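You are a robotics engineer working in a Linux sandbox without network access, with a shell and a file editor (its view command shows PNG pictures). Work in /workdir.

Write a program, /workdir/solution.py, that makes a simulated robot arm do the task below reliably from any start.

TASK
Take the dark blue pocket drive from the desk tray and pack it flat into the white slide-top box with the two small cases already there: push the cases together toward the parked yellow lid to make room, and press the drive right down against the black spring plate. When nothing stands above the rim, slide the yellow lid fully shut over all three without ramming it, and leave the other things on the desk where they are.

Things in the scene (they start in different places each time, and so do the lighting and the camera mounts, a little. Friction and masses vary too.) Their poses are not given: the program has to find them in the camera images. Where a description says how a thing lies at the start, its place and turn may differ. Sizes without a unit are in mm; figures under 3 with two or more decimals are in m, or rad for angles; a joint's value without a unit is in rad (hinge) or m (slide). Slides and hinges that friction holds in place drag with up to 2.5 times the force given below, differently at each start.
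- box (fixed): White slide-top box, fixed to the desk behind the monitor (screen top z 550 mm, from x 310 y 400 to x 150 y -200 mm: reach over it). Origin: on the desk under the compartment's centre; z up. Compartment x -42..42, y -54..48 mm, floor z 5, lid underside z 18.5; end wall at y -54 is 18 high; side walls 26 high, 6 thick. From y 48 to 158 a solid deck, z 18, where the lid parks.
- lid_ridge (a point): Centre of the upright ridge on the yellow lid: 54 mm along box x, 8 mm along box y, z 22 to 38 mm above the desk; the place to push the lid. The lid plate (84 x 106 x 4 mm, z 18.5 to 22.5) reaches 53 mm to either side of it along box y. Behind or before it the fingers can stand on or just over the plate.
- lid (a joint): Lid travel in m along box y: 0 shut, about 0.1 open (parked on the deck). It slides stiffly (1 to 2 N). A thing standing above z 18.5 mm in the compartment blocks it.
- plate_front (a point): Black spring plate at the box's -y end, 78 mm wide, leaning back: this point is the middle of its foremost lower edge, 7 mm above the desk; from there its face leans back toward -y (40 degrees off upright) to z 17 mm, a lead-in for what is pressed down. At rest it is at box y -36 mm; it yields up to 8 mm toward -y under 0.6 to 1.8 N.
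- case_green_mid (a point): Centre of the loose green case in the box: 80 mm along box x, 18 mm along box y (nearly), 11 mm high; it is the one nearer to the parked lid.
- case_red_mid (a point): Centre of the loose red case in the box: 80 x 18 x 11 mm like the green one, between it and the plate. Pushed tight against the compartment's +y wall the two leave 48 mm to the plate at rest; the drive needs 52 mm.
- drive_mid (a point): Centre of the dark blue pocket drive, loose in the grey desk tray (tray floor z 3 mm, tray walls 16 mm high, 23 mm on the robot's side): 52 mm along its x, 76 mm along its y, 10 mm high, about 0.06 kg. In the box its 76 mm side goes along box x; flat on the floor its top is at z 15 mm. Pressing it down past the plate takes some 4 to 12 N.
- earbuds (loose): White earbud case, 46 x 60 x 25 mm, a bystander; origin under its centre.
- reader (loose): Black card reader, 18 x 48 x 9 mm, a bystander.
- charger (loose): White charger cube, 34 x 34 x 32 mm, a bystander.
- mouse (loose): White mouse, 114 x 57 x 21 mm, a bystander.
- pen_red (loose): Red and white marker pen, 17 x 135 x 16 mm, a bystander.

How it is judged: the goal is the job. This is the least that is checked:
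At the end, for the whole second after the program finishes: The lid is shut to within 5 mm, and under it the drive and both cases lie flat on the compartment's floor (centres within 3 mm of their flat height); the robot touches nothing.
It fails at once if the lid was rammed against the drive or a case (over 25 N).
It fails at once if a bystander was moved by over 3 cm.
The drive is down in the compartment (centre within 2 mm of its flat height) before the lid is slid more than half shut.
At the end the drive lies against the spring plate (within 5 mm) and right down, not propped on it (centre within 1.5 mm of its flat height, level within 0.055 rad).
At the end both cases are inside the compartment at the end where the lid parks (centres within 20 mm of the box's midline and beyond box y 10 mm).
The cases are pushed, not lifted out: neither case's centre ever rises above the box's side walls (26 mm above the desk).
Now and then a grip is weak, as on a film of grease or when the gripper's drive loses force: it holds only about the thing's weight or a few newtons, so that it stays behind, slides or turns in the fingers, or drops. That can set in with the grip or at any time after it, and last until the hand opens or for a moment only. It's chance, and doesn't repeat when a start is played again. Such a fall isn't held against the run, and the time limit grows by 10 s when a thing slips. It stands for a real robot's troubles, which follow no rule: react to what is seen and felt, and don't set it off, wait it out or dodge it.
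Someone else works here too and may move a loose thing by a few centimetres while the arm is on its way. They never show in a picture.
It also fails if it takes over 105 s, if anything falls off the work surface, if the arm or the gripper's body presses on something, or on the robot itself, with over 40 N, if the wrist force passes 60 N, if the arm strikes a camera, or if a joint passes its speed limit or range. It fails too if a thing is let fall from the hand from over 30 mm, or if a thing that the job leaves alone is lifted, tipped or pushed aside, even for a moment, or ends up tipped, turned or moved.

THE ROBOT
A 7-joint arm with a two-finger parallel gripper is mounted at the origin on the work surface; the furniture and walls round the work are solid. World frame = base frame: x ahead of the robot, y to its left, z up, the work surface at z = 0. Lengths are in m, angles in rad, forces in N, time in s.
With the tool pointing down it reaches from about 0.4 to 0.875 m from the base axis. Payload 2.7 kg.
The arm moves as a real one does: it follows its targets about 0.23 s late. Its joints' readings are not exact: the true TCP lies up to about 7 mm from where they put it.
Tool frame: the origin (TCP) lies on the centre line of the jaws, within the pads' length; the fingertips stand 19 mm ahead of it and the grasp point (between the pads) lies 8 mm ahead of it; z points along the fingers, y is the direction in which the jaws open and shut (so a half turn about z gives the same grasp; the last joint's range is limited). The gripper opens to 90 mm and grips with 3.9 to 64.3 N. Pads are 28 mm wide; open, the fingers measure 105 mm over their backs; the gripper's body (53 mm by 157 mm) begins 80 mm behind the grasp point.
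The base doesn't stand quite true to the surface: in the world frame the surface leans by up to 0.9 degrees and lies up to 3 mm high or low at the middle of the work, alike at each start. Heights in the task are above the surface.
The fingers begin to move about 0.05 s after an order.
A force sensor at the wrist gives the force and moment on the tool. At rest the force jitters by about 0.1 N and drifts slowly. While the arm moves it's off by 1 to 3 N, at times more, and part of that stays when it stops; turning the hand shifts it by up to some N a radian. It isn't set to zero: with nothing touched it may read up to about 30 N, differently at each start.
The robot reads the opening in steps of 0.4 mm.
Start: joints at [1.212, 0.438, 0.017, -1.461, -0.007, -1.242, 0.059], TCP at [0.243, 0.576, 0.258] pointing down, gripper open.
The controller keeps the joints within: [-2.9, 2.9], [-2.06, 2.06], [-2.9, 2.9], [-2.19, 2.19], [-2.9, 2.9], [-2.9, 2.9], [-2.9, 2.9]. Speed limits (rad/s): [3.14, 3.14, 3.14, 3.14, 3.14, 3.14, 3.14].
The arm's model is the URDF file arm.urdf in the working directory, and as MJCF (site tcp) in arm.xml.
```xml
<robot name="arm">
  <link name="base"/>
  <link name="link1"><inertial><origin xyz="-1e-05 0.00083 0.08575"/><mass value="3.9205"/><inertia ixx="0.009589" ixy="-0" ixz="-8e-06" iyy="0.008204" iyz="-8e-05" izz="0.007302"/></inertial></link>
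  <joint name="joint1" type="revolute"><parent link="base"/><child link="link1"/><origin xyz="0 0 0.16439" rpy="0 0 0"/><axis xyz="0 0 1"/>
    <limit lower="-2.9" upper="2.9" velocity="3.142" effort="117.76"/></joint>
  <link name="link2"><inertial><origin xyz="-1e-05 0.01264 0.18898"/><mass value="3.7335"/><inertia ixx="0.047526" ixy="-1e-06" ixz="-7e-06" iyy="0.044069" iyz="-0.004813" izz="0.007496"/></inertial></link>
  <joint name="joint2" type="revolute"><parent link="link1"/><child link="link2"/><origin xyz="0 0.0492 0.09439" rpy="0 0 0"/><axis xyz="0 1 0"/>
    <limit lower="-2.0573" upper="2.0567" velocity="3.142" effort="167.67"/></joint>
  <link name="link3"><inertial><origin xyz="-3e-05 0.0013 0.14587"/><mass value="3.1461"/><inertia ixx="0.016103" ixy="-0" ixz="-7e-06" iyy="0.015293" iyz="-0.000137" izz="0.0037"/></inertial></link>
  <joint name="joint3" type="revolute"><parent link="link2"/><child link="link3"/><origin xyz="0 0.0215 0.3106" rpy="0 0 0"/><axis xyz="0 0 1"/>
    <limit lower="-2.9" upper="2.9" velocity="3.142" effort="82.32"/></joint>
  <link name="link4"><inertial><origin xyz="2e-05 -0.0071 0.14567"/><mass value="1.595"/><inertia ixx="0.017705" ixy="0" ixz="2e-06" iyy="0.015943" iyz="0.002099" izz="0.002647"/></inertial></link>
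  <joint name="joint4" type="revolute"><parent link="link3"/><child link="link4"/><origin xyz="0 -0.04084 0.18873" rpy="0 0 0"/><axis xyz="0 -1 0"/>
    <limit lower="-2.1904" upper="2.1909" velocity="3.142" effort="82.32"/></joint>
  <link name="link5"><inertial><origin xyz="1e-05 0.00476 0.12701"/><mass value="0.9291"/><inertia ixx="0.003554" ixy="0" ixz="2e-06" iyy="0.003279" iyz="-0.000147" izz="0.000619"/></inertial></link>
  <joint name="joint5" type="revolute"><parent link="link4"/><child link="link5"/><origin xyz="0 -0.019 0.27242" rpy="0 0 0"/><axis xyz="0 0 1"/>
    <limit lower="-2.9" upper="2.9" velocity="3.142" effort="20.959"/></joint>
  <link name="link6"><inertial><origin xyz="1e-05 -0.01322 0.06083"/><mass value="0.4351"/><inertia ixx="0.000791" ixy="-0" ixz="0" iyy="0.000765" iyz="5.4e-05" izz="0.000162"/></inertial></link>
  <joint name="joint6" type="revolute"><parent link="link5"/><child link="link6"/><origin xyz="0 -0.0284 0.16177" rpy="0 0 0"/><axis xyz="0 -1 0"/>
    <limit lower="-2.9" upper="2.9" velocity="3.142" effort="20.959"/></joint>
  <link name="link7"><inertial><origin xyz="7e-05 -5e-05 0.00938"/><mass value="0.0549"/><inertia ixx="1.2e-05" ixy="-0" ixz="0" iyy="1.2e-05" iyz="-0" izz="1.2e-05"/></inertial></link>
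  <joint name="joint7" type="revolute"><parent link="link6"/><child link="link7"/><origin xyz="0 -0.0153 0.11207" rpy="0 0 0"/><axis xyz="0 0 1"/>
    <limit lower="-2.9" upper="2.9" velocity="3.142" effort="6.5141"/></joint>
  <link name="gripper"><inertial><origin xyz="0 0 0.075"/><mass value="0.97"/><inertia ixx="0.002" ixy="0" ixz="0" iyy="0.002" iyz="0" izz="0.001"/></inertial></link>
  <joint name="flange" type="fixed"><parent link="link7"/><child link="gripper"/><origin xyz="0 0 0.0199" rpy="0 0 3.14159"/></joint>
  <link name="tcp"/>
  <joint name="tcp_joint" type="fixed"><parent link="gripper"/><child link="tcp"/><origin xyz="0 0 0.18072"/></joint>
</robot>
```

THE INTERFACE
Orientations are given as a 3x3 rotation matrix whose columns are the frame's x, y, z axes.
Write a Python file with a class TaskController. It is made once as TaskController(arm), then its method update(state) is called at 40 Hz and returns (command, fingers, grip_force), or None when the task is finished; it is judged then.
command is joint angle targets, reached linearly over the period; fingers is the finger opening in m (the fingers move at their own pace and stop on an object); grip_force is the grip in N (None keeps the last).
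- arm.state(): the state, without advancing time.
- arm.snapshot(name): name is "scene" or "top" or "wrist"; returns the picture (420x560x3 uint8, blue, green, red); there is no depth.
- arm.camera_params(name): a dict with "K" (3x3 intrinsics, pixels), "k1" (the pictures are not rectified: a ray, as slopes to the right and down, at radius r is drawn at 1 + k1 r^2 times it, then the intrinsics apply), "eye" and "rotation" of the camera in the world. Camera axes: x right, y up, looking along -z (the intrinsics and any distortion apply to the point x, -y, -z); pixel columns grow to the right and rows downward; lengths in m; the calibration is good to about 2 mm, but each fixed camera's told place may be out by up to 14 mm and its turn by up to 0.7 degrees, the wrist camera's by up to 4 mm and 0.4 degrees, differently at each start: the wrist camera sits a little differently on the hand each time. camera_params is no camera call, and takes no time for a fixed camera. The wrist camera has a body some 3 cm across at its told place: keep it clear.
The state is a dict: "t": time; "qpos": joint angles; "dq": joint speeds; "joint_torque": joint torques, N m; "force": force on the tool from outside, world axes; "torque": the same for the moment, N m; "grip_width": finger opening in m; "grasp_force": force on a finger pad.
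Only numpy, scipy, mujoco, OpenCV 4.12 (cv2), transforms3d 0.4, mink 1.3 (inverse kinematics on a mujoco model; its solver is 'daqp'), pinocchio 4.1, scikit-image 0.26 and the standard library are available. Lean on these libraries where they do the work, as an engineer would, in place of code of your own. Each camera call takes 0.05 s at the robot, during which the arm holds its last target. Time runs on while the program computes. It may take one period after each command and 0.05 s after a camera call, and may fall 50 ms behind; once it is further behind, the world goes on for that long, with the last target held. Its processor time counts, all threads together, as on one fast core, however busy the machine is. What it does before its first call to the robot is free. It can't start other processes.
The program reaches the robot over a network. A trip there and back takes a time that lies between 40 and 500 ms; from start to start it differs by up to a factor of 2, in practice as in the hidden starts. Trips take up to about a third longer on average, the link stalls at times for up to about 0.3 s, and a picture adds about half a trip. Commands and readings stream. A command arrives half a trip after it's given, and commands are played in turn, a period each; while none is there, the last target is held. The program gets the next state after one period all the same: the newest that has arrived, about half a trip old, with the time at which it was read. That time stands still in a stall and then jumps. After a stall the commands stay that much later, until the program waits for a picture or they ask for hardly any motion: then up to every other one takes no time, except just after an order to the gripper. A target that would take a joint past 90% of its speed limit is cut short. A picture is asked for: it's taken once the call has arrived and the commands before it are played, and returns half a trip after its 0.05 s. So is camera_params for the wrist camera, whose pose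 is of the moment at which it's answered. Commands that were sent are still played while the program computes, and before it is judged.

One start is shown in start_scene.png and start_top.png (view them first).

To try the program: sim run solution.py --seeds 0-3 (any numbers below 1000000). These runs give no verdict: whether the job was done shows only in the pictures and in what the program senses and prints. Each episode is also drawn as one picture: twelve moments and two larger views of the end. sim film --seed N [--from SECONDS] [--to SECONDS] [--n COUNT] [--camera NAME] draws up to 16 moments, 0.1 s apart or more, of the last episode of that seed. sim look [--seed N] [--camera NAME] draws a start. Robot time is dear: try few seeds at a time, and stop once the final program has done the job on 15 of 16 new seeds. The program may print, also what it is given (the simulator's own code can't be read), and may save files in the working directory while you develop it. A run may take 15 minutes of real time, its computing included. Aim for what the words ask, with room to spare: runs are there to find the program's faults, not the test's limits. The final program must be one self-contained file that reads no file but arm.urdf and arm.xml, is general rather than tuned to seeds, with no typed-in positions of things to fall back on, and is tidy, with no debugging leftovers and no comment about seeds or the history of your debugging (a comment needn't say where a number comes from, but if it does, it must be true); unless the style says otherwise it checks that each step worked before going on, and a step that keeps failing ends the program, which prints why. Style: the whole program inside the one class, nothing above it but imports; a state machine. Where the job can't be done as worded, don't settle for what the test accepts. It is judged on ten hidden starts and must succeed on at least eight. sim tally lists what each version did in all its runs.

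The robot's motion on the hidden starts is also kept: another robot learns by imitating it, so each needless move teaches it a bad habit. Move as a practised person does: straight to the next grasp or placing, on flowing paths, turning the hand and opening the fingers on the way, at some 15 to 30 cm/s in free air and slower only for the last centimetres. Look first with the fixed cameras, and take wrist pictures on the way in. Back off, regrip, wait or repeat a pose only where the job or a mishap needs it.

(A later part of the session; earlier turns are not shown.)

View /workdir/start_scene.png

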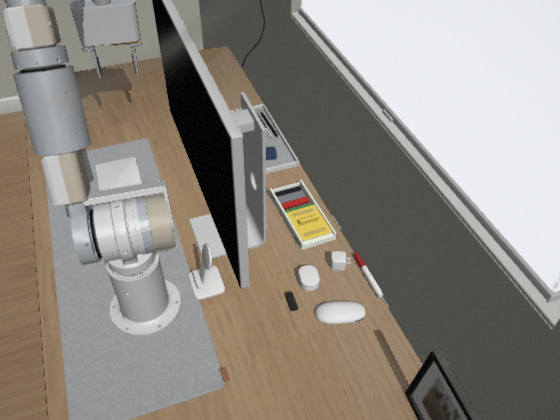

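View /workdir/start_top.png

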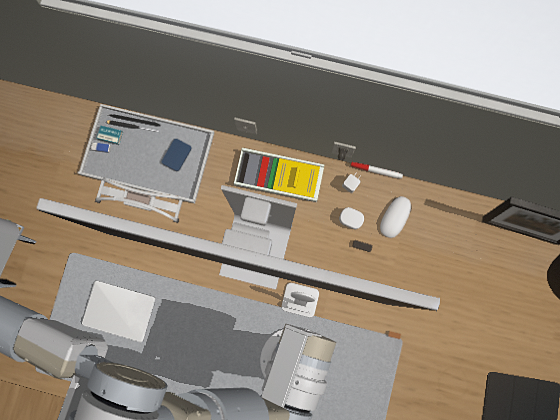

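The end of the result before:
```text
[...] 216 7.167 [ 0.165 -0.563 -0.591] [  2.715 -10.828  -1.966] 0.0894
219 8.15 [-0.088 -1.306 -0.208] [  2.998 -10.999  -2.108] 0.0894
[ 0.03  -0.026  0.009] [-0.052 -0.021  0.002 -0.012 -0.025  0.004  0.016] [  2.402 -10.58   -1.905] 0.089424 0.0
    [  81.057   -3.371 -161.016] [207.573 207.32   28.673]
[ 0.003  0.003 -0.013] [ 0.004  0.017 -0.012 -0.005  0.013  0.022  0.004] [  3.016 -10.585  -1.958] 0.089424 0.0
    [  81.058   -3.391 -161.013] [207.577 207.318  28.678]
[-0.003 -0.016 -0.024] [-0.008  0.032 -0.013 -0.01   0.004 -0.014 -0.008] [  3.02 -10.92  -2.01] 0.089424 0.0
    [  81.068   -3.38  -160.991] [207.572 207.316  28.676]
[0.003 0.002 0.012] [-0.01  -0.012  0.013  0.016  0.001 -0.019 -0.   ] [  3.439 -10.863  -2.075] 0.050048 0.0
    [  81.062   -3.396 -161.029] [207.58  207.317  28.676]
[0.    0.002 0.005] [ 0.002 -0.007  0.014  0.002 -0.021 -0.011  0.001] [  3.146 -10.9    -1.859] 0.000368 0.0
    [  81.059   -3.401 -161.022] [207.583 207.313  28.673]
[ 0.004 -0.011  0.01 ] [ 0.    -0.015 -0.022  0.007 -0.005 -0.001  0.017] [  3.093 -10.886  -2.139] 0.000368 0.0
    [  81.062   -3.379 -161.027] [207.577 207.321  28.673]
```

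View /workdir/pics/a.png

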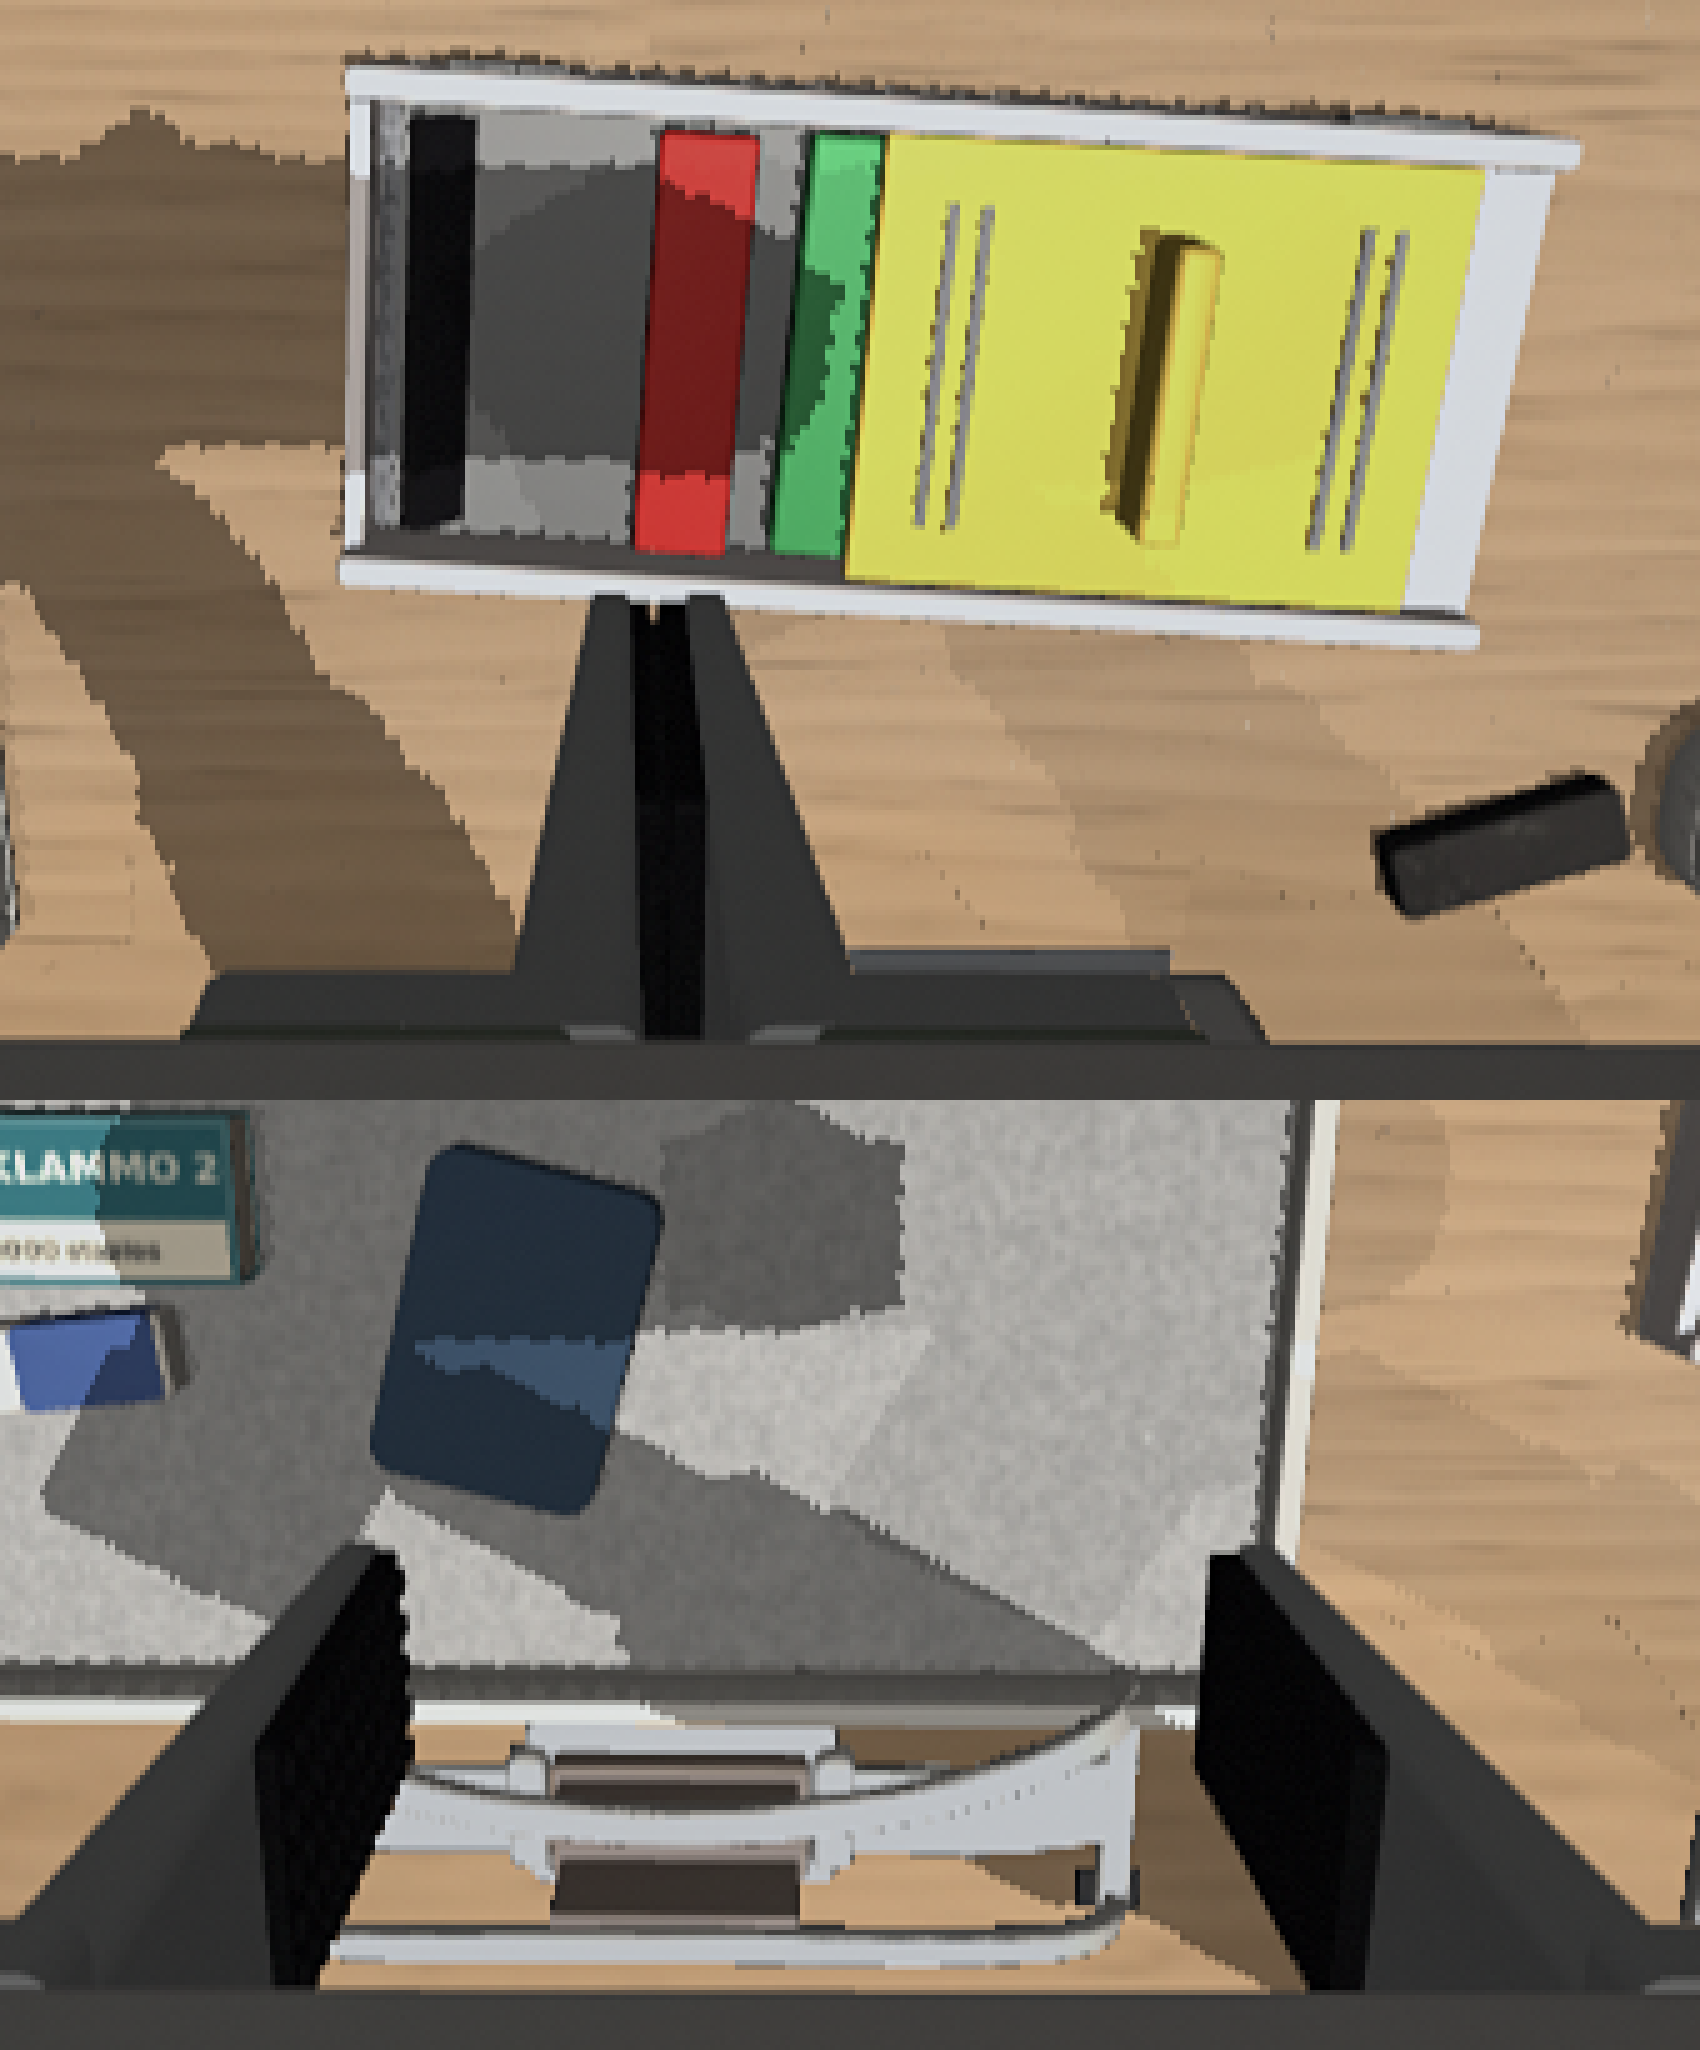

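```bash
cd /workdir; mkdir -p looks; for s in $(seq 0 39); do for c in wrist top; do f=$(sim look --seed $s --camera $c | awk '{print $2}'); mv $f looks/${c}_$s.png; done; done; python -c "
import cv2,glob,pickle,numpy as np
d=pickle.load(open(sorted(glob.glob('data/p*.pkl'))[5],'rb'))
a=cv2.imread('looks/wrist_5.png');print(np.abs(a.astype(int)-d['wrist']).mean())
cv2.imwrite('pics/a.png',np.vstack([cv2.resize(cv2.convertScaleAbs(cv2.imread(f'looks/wrist_{s}.png')[215:420],alpha=1.8),None,fx=3,fy=3) for s in (5,0,1)]))
cv2.imwrite('pics/b.png',np.vstack([np.hstack([cv2.imread(f'looks/top_{s}.png')[80:260,50:370] for s in range(r*5,r*5+5)]) for r in range(8)]))
"
```

View /workdir/pics/a.png

View /workdir/pics/b.png

```text
0.4638775510204082
```

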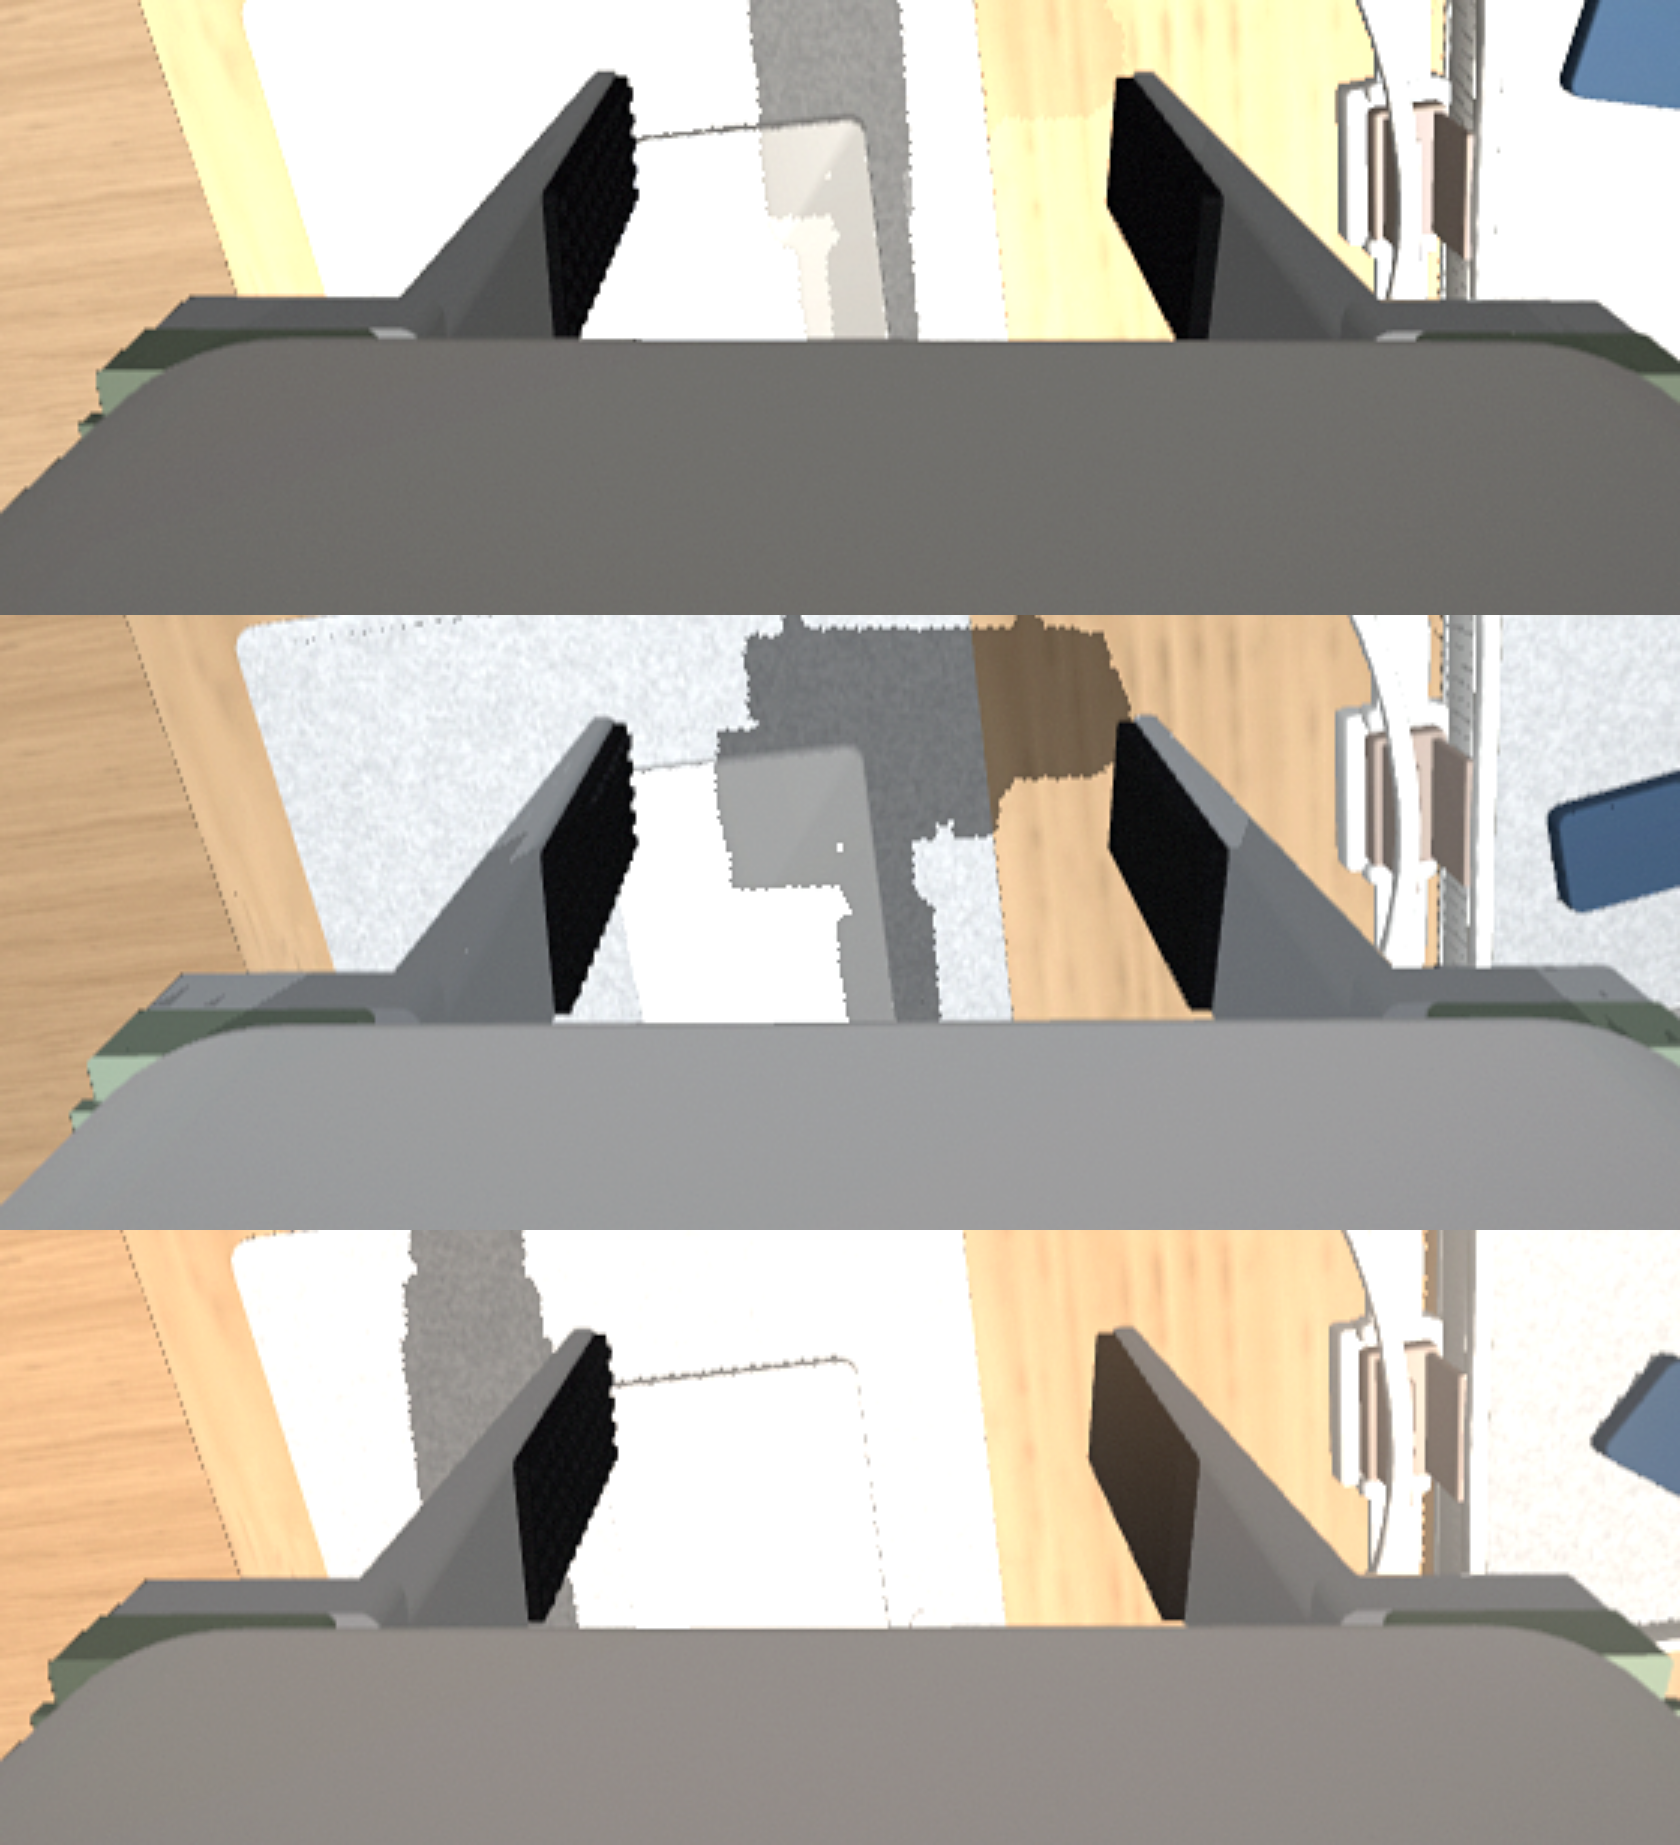

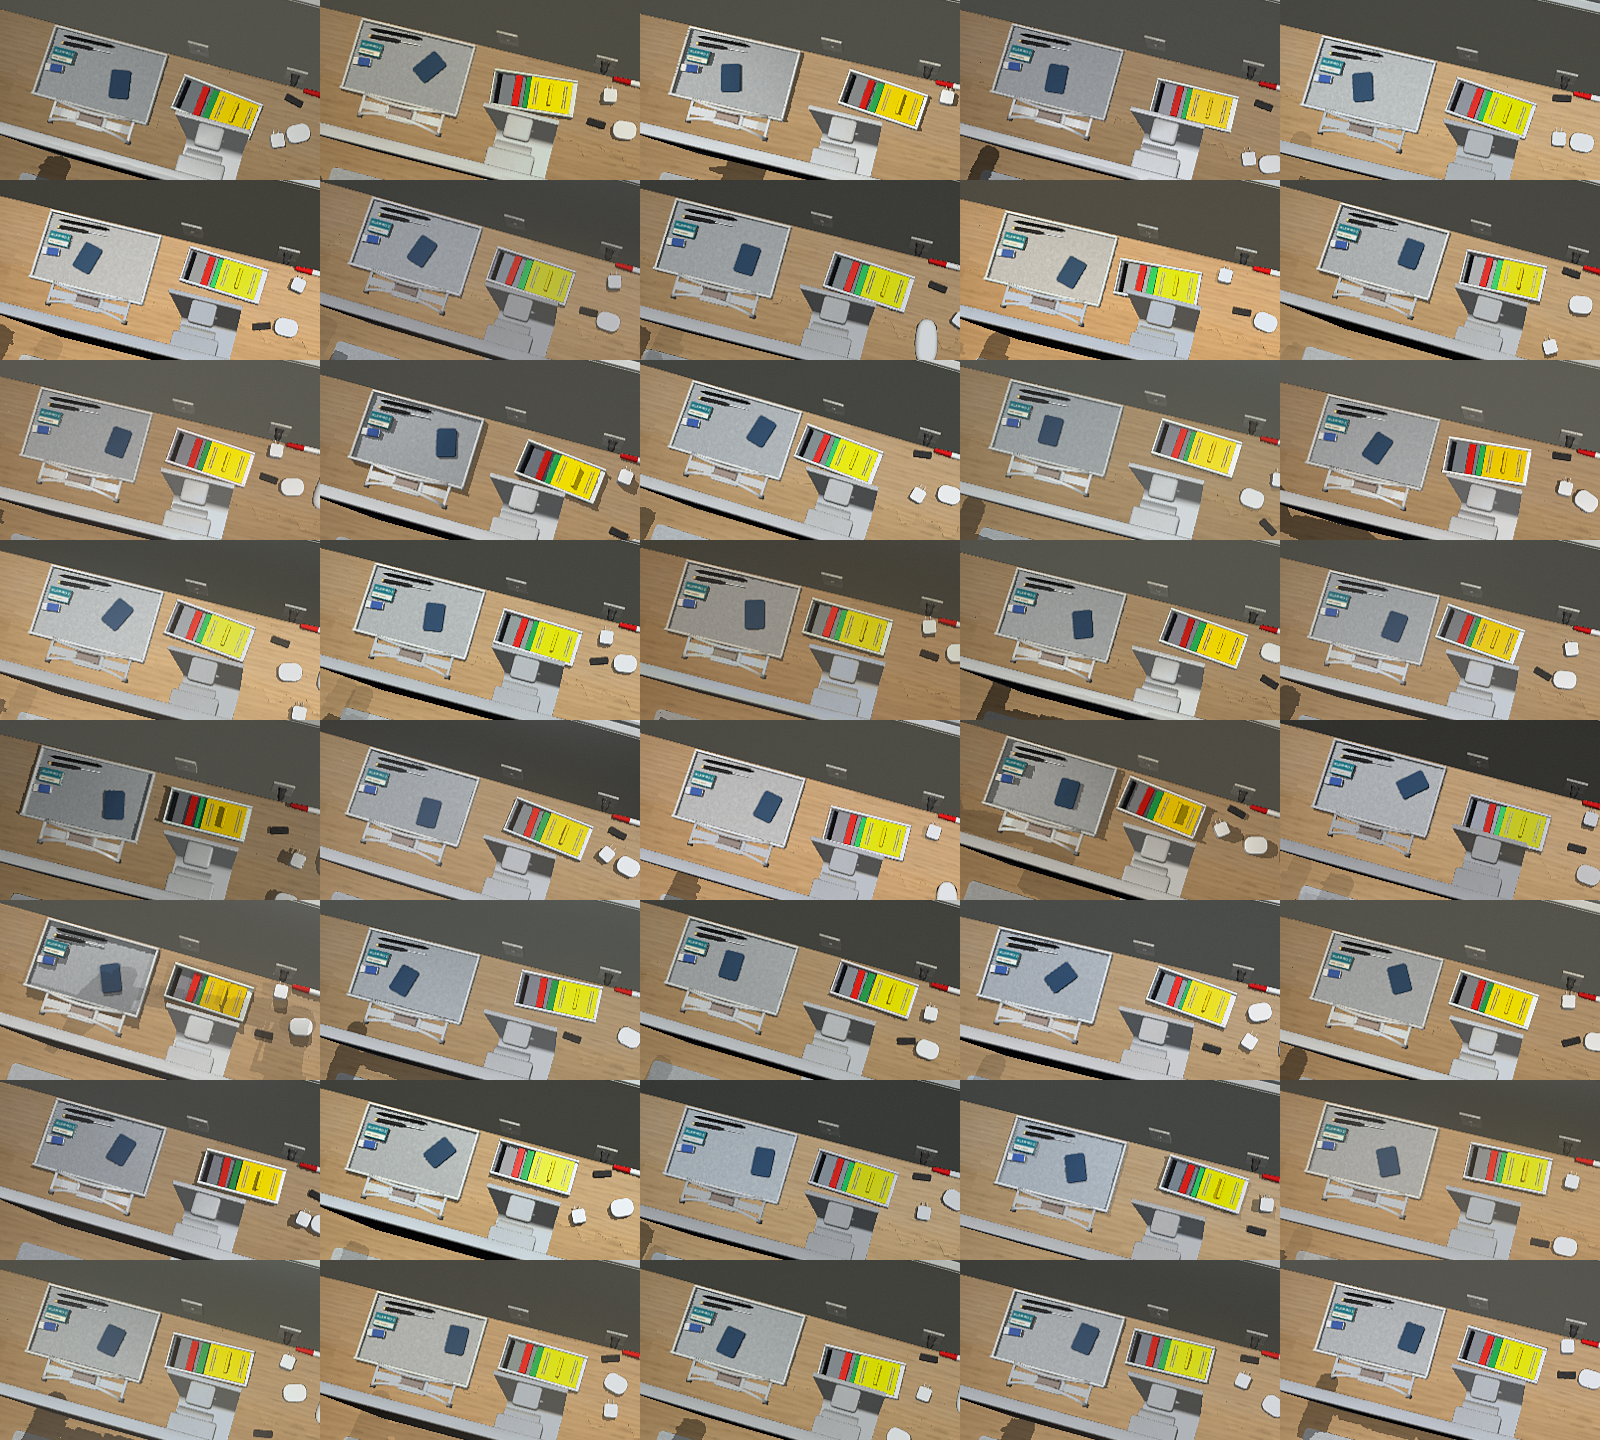

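```bash
cd /workdir; cat > ba.py <<'E'
import numpy as np,cv2,pickle,glob
from scipy.optimize import least_squares
from scipy.spatial.transform import Rotation as Ro
np.set_printoptions(precision=2,suppress=True,linewidth=150)
K=np.array([[344.8792139,0,282.47334997],[0,344.8792139,214.0114421],[0,0,1]]);k1=-0.0008
E0=np.array([81.06,-3.385,-161.02]);R0=Ro.from_rotvec([2.07578,2.07317,.28675]).as_matrix()
def proj(m,P):
    R=Ro.from_rotvec(m[3:]*np.pi/180).as_matrix()@R0
    c=(P-E0-m[:3])@R;a=np.stack([c[...,0],-c[...,1]],-1)/-c[...,2:]
    return a*(1+k1*(a*a).sum(-1,keepdims=True))*K[0,0]+K[:2,2]
def back(m,uv,ax,val):
    r=R0@np.array([(uv[0]-K[0,2])/K[0,0],-(uv[1]-K[1,2])/K[0,0],-1]);e=E0+m[:3]
    return e+r*(val-e[ax])/r[ax]
# seed 1 picks (3x crop, offset 1230)
f=lambda x,y:((x-1)/3,(y-1230-1)/3+215)
m1=np.array([1.,2.5,0,0,0,0])
S=[(f(565,1342),f(370,1568),0,13),(f(1143,1337),f(1345,1566),0,13),(f(160,1579),f(350,1578),0,13),(f(1370,1575),f(1555,1575),0,13),
 (f(560,1629),f(1150,1627),0,26.5),(f(1096,1345),f(1090,1450),1,44.8),(f(1094,1468),f(1158,1608),1,44.8),(f(613,1467),f(550,1608),1,-44.8),
 (f(608,1345),f(616,1450),1,-44.8),(f(140,1584),f(106,1610),0,13),(f(1573,1580),f(1606,1606),0,13)]
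L=np.array([[back(m1,a,ax,v),back(m1,b,ax,v)] for a,b,ax,v in S]);print(L.reshape(-1,6))
ims=[cv2.imread(f'looks/wrist_{s}.png').astype('f4') for s in range(40)]
t=np.linspace(0,1,14)[None,:,None]
pts=lambda L:(L[:,:1]+t*(L[:,1:]-L[:,:1]))
def meas(im,m,L,reach):
    uv=proj(m,pts(L));d=uv[:,-1]-uv[:,0];n=np.stack([-d[:,1],d[:,0]],-1);n/=np.linalg.norm(n,axis=1)[:,None]
    n=np.repeat(n,14,0);uv=uv.reshape(-1,2);s=np.arange(-reach-2,reach+2.01,.5)
    g=(uv[:,None]+s[None,:,None]*n[:,None]).astype('f4');pr=cv2.remap(im,g,None,cv2.INTER_LINEAR)
    G=np.linalg.norm(np.diff(pr,axis=1),axis=2);sm=(s[1:]+s[:-1])/2
    k=G[:,3:-3].argmax(1)+3;ix=k[:,None]+np.arange(-3,4);w=np.take_along_axis(G,ix,1)**2
    o=(w*sm[ix]).sum(1)/w.sum(1);return uv+o[:,None]*n,n,(G.max(1)>6)*1.
def fit(im,L):
    g=cv2.GaussianBlur(np.log(im+20),(0,0),1.2);mag=np.sqrt((cv2.Sobel(g,-1,1,0)**2+cv2.Sobel(g,-1,0,1)**2).sum(2))
    mag=np.minimum(mag,1.5);P=pts(L).reshape(-1,3);r=np.arange(-4.8,4.9,.8);c=np.stack(np.meshgrid(r,r,r),-1).reshape(-1,3)
    uv=proj(np.zeros(6),P[None]-c[:,None]).astype('f4');m=np.r_[c[cv2.remap(mag,uv,None,1).sum(1).argmax()],0,0,0]
    for reach in (3,2,1.5):
        o,n,w=meas(im,m,L,reach)
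        m=least_squares(lambda m:np.r_[w*((proj(m,P)-o)*n).sum(1),m[:3]*.03,m[3:]*.5],m,loss='cauchy',f_scale=.4).x
    return m,(o,n,w)
for it in range(3):
    F=[fit(im,L) for im in ims];M=np.array([a for a,b in F]);L0=L.copy()
    def res(x):
        L=x[:66].reshape(-1,2,3);M=x[66:].reshape(-1,6);P=pts(L).reshape(-1,3)
        r=[w*((proj(m,P)-o)*n).sum(1) for m,(_,(o,n,w)) in zip(M,F)]
        r=np.concatenate(r);r=np.sign(r)*.3*np.sqrt(np.log1p((r/.3)**2))
        return np.r_[r,(L-L0).ravel()*.03,(M[:,:3]*.03).ravel(),(M[:,3:]*.5).ravel(),M.mean(0)*20,(L[5:7,:,1].mean()-L[7:9,:,1].mean()-89.6)*30]
    r=least_squares(res,np.r_[L.ravel(),M.ravel()],max_nfev=15);L=r.x[:66].reshape(-1,2,3);M=r.x[66:].reshape(-1,6)
    print(r.cost,np.median(np.abs(r.fun[:6160]).reshape(40,11,14),axis=(0,2)))
print(L.reshape(-1,6));print(M);print(M.std(0),M.min(0),M.max(0),np.linalg.norm(M[:,:3],axis=1))
pickle.dump((L,M),open('data/ba.pkl','wb'))
E
time python ba.py
```

```text
[[ 13.   -50.94   9.55  13.   -55.13 -58.46]
 [ 13.    51.98  12.27  13.    55.83 -57.84]
 [ 13.   -77.6  -60.6   13.   -56.51 -60.37]
 [ 13.    57.85 -59.57  13.    78.69 -59.53]
 [ 26.5  -24.86 -87.12  26.5   24.39 -86.77]
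 [  9.64  44.8   16.71 -11.2   44.8   15.65]
 [-12.89  44.8   11.85 -13.08  44.8  -29.51]
 [-13.41 -44.8   12.95 -13.29 -44.8  -29.39]
 [ 10.11 -44.8   15.27 -11.54 -44.8   16.06]
 [ 13.   -79.21 -61.52  13.   -79.8  -66.12]
 [ 13.    80.08 -60.46  13.    80.48 -65.12]]
94.30003678129349 [0.07 0.09 0.08 0.08 0.1  0.1  0.08 0.15 0.33 0.14 0.05]
/workdir/ba.py:30: RuntimeWarning: invalid value encountered in divide
  o=(w*sm[ix]).sum(1)/w.sum(1);return uv+o[:,None]*n,n,(G.max(1)>6)*1.
Traceback (most recent call last):
  File "/workdir/ba.py", line 40, in <module>
    F=[fit(im,L) for im in ims];M=np.array([a for a,b in F]);L0=L.copy()
       ~~~^^^^^^
  File "/workdir/ba.py", line 37, in fit
    m=least_squares(lambda m:np.r_[w*((proj(m,P)-o)*n).sum(1),m[:3]*.03,m[3:]*.5],m,loss='cauchy',f_scale=.4).x
      ~~~~~~~~~~~~~^^^^^^^^^^^^^^^^^^^^^^^^^^^^^^^^^^^^^^^^^^^^^^^^^^^^^^^^^^^^^^^^^^^^^^^^^^^^^^^^^^^^^^^^^^
ValueError: Residuals are not finite in the initial point.

real	0m12.726s
user	0m24.366s
sys	0m0.544s
```

```bash
cd /workdir; sed -i 's|axis=1),axis=2);sm|axis=1),axis=2)+1e-3;sm|; s|(L-L0).ravel()\*.03,|(L-L0).ravel()*.03,((proj(np.zeros(6),L)-proj(np.zeros(6),L0))*.2).ravel(),|' ba.py; time OMP_NUM_THREADS=1 python ba.py
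```

```text
[[ 13.   -50.94   9.55  13.   -55.13 -58.46]
 [ 13.    51.98  12.27  13.    55.83 -57.84]
 [ 13.   -77.6  -60.6   13.   -56.51 -60.37]
 [ 13.    57.85 -59.57  13.    78.69 -59.53]
 [ 26.5  -24.86 -87.12  26.5   24.39 -86.77]
 [  9.64  44.8   16.71 -11.2   44.8   15.65]
 [-12.89  44.8   11.85 -13.08  44.8  -29.51]
 [-13.41 -44.8   12.95 -13.29 -44.8  -29.39]
 [ 10.11 -44.8   15.27 -11.54 -44.8   16.06]
 [ 13.   -79.21 -61.52  13.   -79.8  -66.12]
 [ 13.    80.08 -60.46  13.    80.48 -65.12]]
94.95619376238382 [0.07 0.09 0.08 0.08 0.1  0.1  0.08 0.15 0.33 0.14 0.05]
92.63429941329049 [0.07 0.08 0.08 0.08 0.1  0.1  0.07 0.14 0.2  0.18 0.05]
93.32471132802277 [0.07 0.08 0.08 0.08 0.1  0.09 0.07 0.14 0.25 0.18 0.05]
[[ 12.72 -51.78  11.24  13.52 -55.13 -58.81]
 [ 11.92  52.95  15.42  12.39  56.73 -56.46]
 [ 18.09 -72.62 -67.18  18.8  -52.36 -68.15]
 [ 17.7   53.72 -66.37  17.15  73.89 -65.44]
 [ 23.46 -26.21 -82.43  23.31  26.11 -82.1 ]
 [  9.25  45.11  17.98 -12.5   45.25  18.4 ]
 [-15.43  45.79  16.11 -13.45  44.8  -29.18]
 [-11.7  -44.05  10.22 -11.95 -44.18 -31.22]
 [  9.87 -44.35  16.14 -12.58 -44.86  18.  ]
 [ 18.09 -73.54 -68.92  18.96 -72.72 -74.78]
 [ 17.2   75.46 -66.25  17.21  75.43 -70.99]]
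[[ 1.4  -1.75  0.76 -0.27  0.11  0.15]
 [ 0.93  2.62  0.17 -0.09  0.09  0.16]
 [ 2.53 -0.73 -0.79  0.13 -0.03 -0.22]
 [-0.95 -0.44  1.16 -0.13  0.12  0.06]
 [-1.49 -0.05 -3.61 -0.09  0.14  0.24]
 [-3.09 -1.07 -2.05  0.06 -0.06 -0.11]
 [-0.7  -1.2   2.38 -0.06  0.18  0.17]
 [-0.85  1.5   0.3   0.07  0.25  0.26]
 [ 0.28  1.53  0.42  0.2   0.13 -0.17]
 [-0.   -1.34  1.08  0.11 -0.22  0.06]
 [ 1.81  2.06 -2.33 -0.2   0.03  0.09]
 [ 2.7  -0.41 -1.77  0.34 -0.02  0.  ]
 [-1.85 -0.38  2.11 -0.19  0.05 -0.09]
 [-0.01 -1.54  1.7   0.24 -0.17 -0.01]
 [ 1.4  -1.27  0.48 -0.12 -0.07  0.01]
 [-1.85  2.92  1.64 -0.19  0.39 -0.08]
 [ 1.35  0.7   1.66  0.1   0.14 -0.07]
 [-2.81  0.88  2.22  0.22  0.02 -0.16]
 [ 1.67 -0.75  2.4   0.06  0.07 -0.16]
 [ 1.03  1.48 -0.08 -0.02 -0.2  -0.3 ]
 [-1.15 -0.36  0.92 -0.1   0.25  0.1 ]
 [-1.54  0.52  0.73  0.24 -0.07  0.12]
 [ 1.24 -0.02 -1.45  0.1  -0.11  0.24]
 [-0.16 -0.54  2.68  0.07  0.26 -0.14]
 [-3.14  2.78 -1.61 -0.17 -0.13  0.18]
 [ 1.77  1.89  0.07 -0.24 -0.19  0.06]
 [ 2.26  0.05  0.46 -0.14  0.16 -0.25]
 [-0.34 -1.89 -1.53  0.22 -0.14  0.06]
 [-1.48  1.76 -1.54  0.09 -0.31 -0.04]
 [ 1.85 -0.3   1.6  -0.1  -0.06  0.31]
 [ 2.38 -0.65 -1.57 -0.22 -0.27  0.03]
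 [-2.58 -2.52  0.02  0.32  0.03 -0.21]
 [-0.86 -0.36  1.33 -0.15  0.03 -0.31]
 [-3.79 -0.58 -0.92 -0.07 -0.1  -0.2 ]
 [ 1.99  2.13  0.15  0.22 -0.01  0.08]
 [ 1.89 -1.1  -3.06 -0.22  0.06  0.21]
 [-0.12 -1.49 -1.82 -0.04 -0.32  0.12]
 [ 1.21  1.02 -2.53  0.11 -0.25 -0.07]
 [ 1.32 -1.17  0.7  -0.03  0.06 -0.2 ]
 [-2.24 -1.94 -0.48 -0.08  0.14  0.08]]
[1.79 1.42 1.62 0.17 0.17 0.16] [-3.79 -2.52 -3.61 -0.27 -0.32 -0.31] [2.7  2.92 2.68 0.34 0.39 0.31] [2.36 2.78 2.75 1.56 3.9  3.86 2.76 1.75 1.61 1.72 3.6  3.25 2.84 2.29 1.95 3.83 2.25 3.69 3.02 1.8  1.52 1.78 1.91 2.74 4.49 2.59 2.31 2.45 2.77
 2.46 2.93 3.61 1.62 3.94 2.92 3.76 2.35 2.99 1.9  3.  ]

real	0m32.059s
user	0m31.524s
sys	0m0.778s
```

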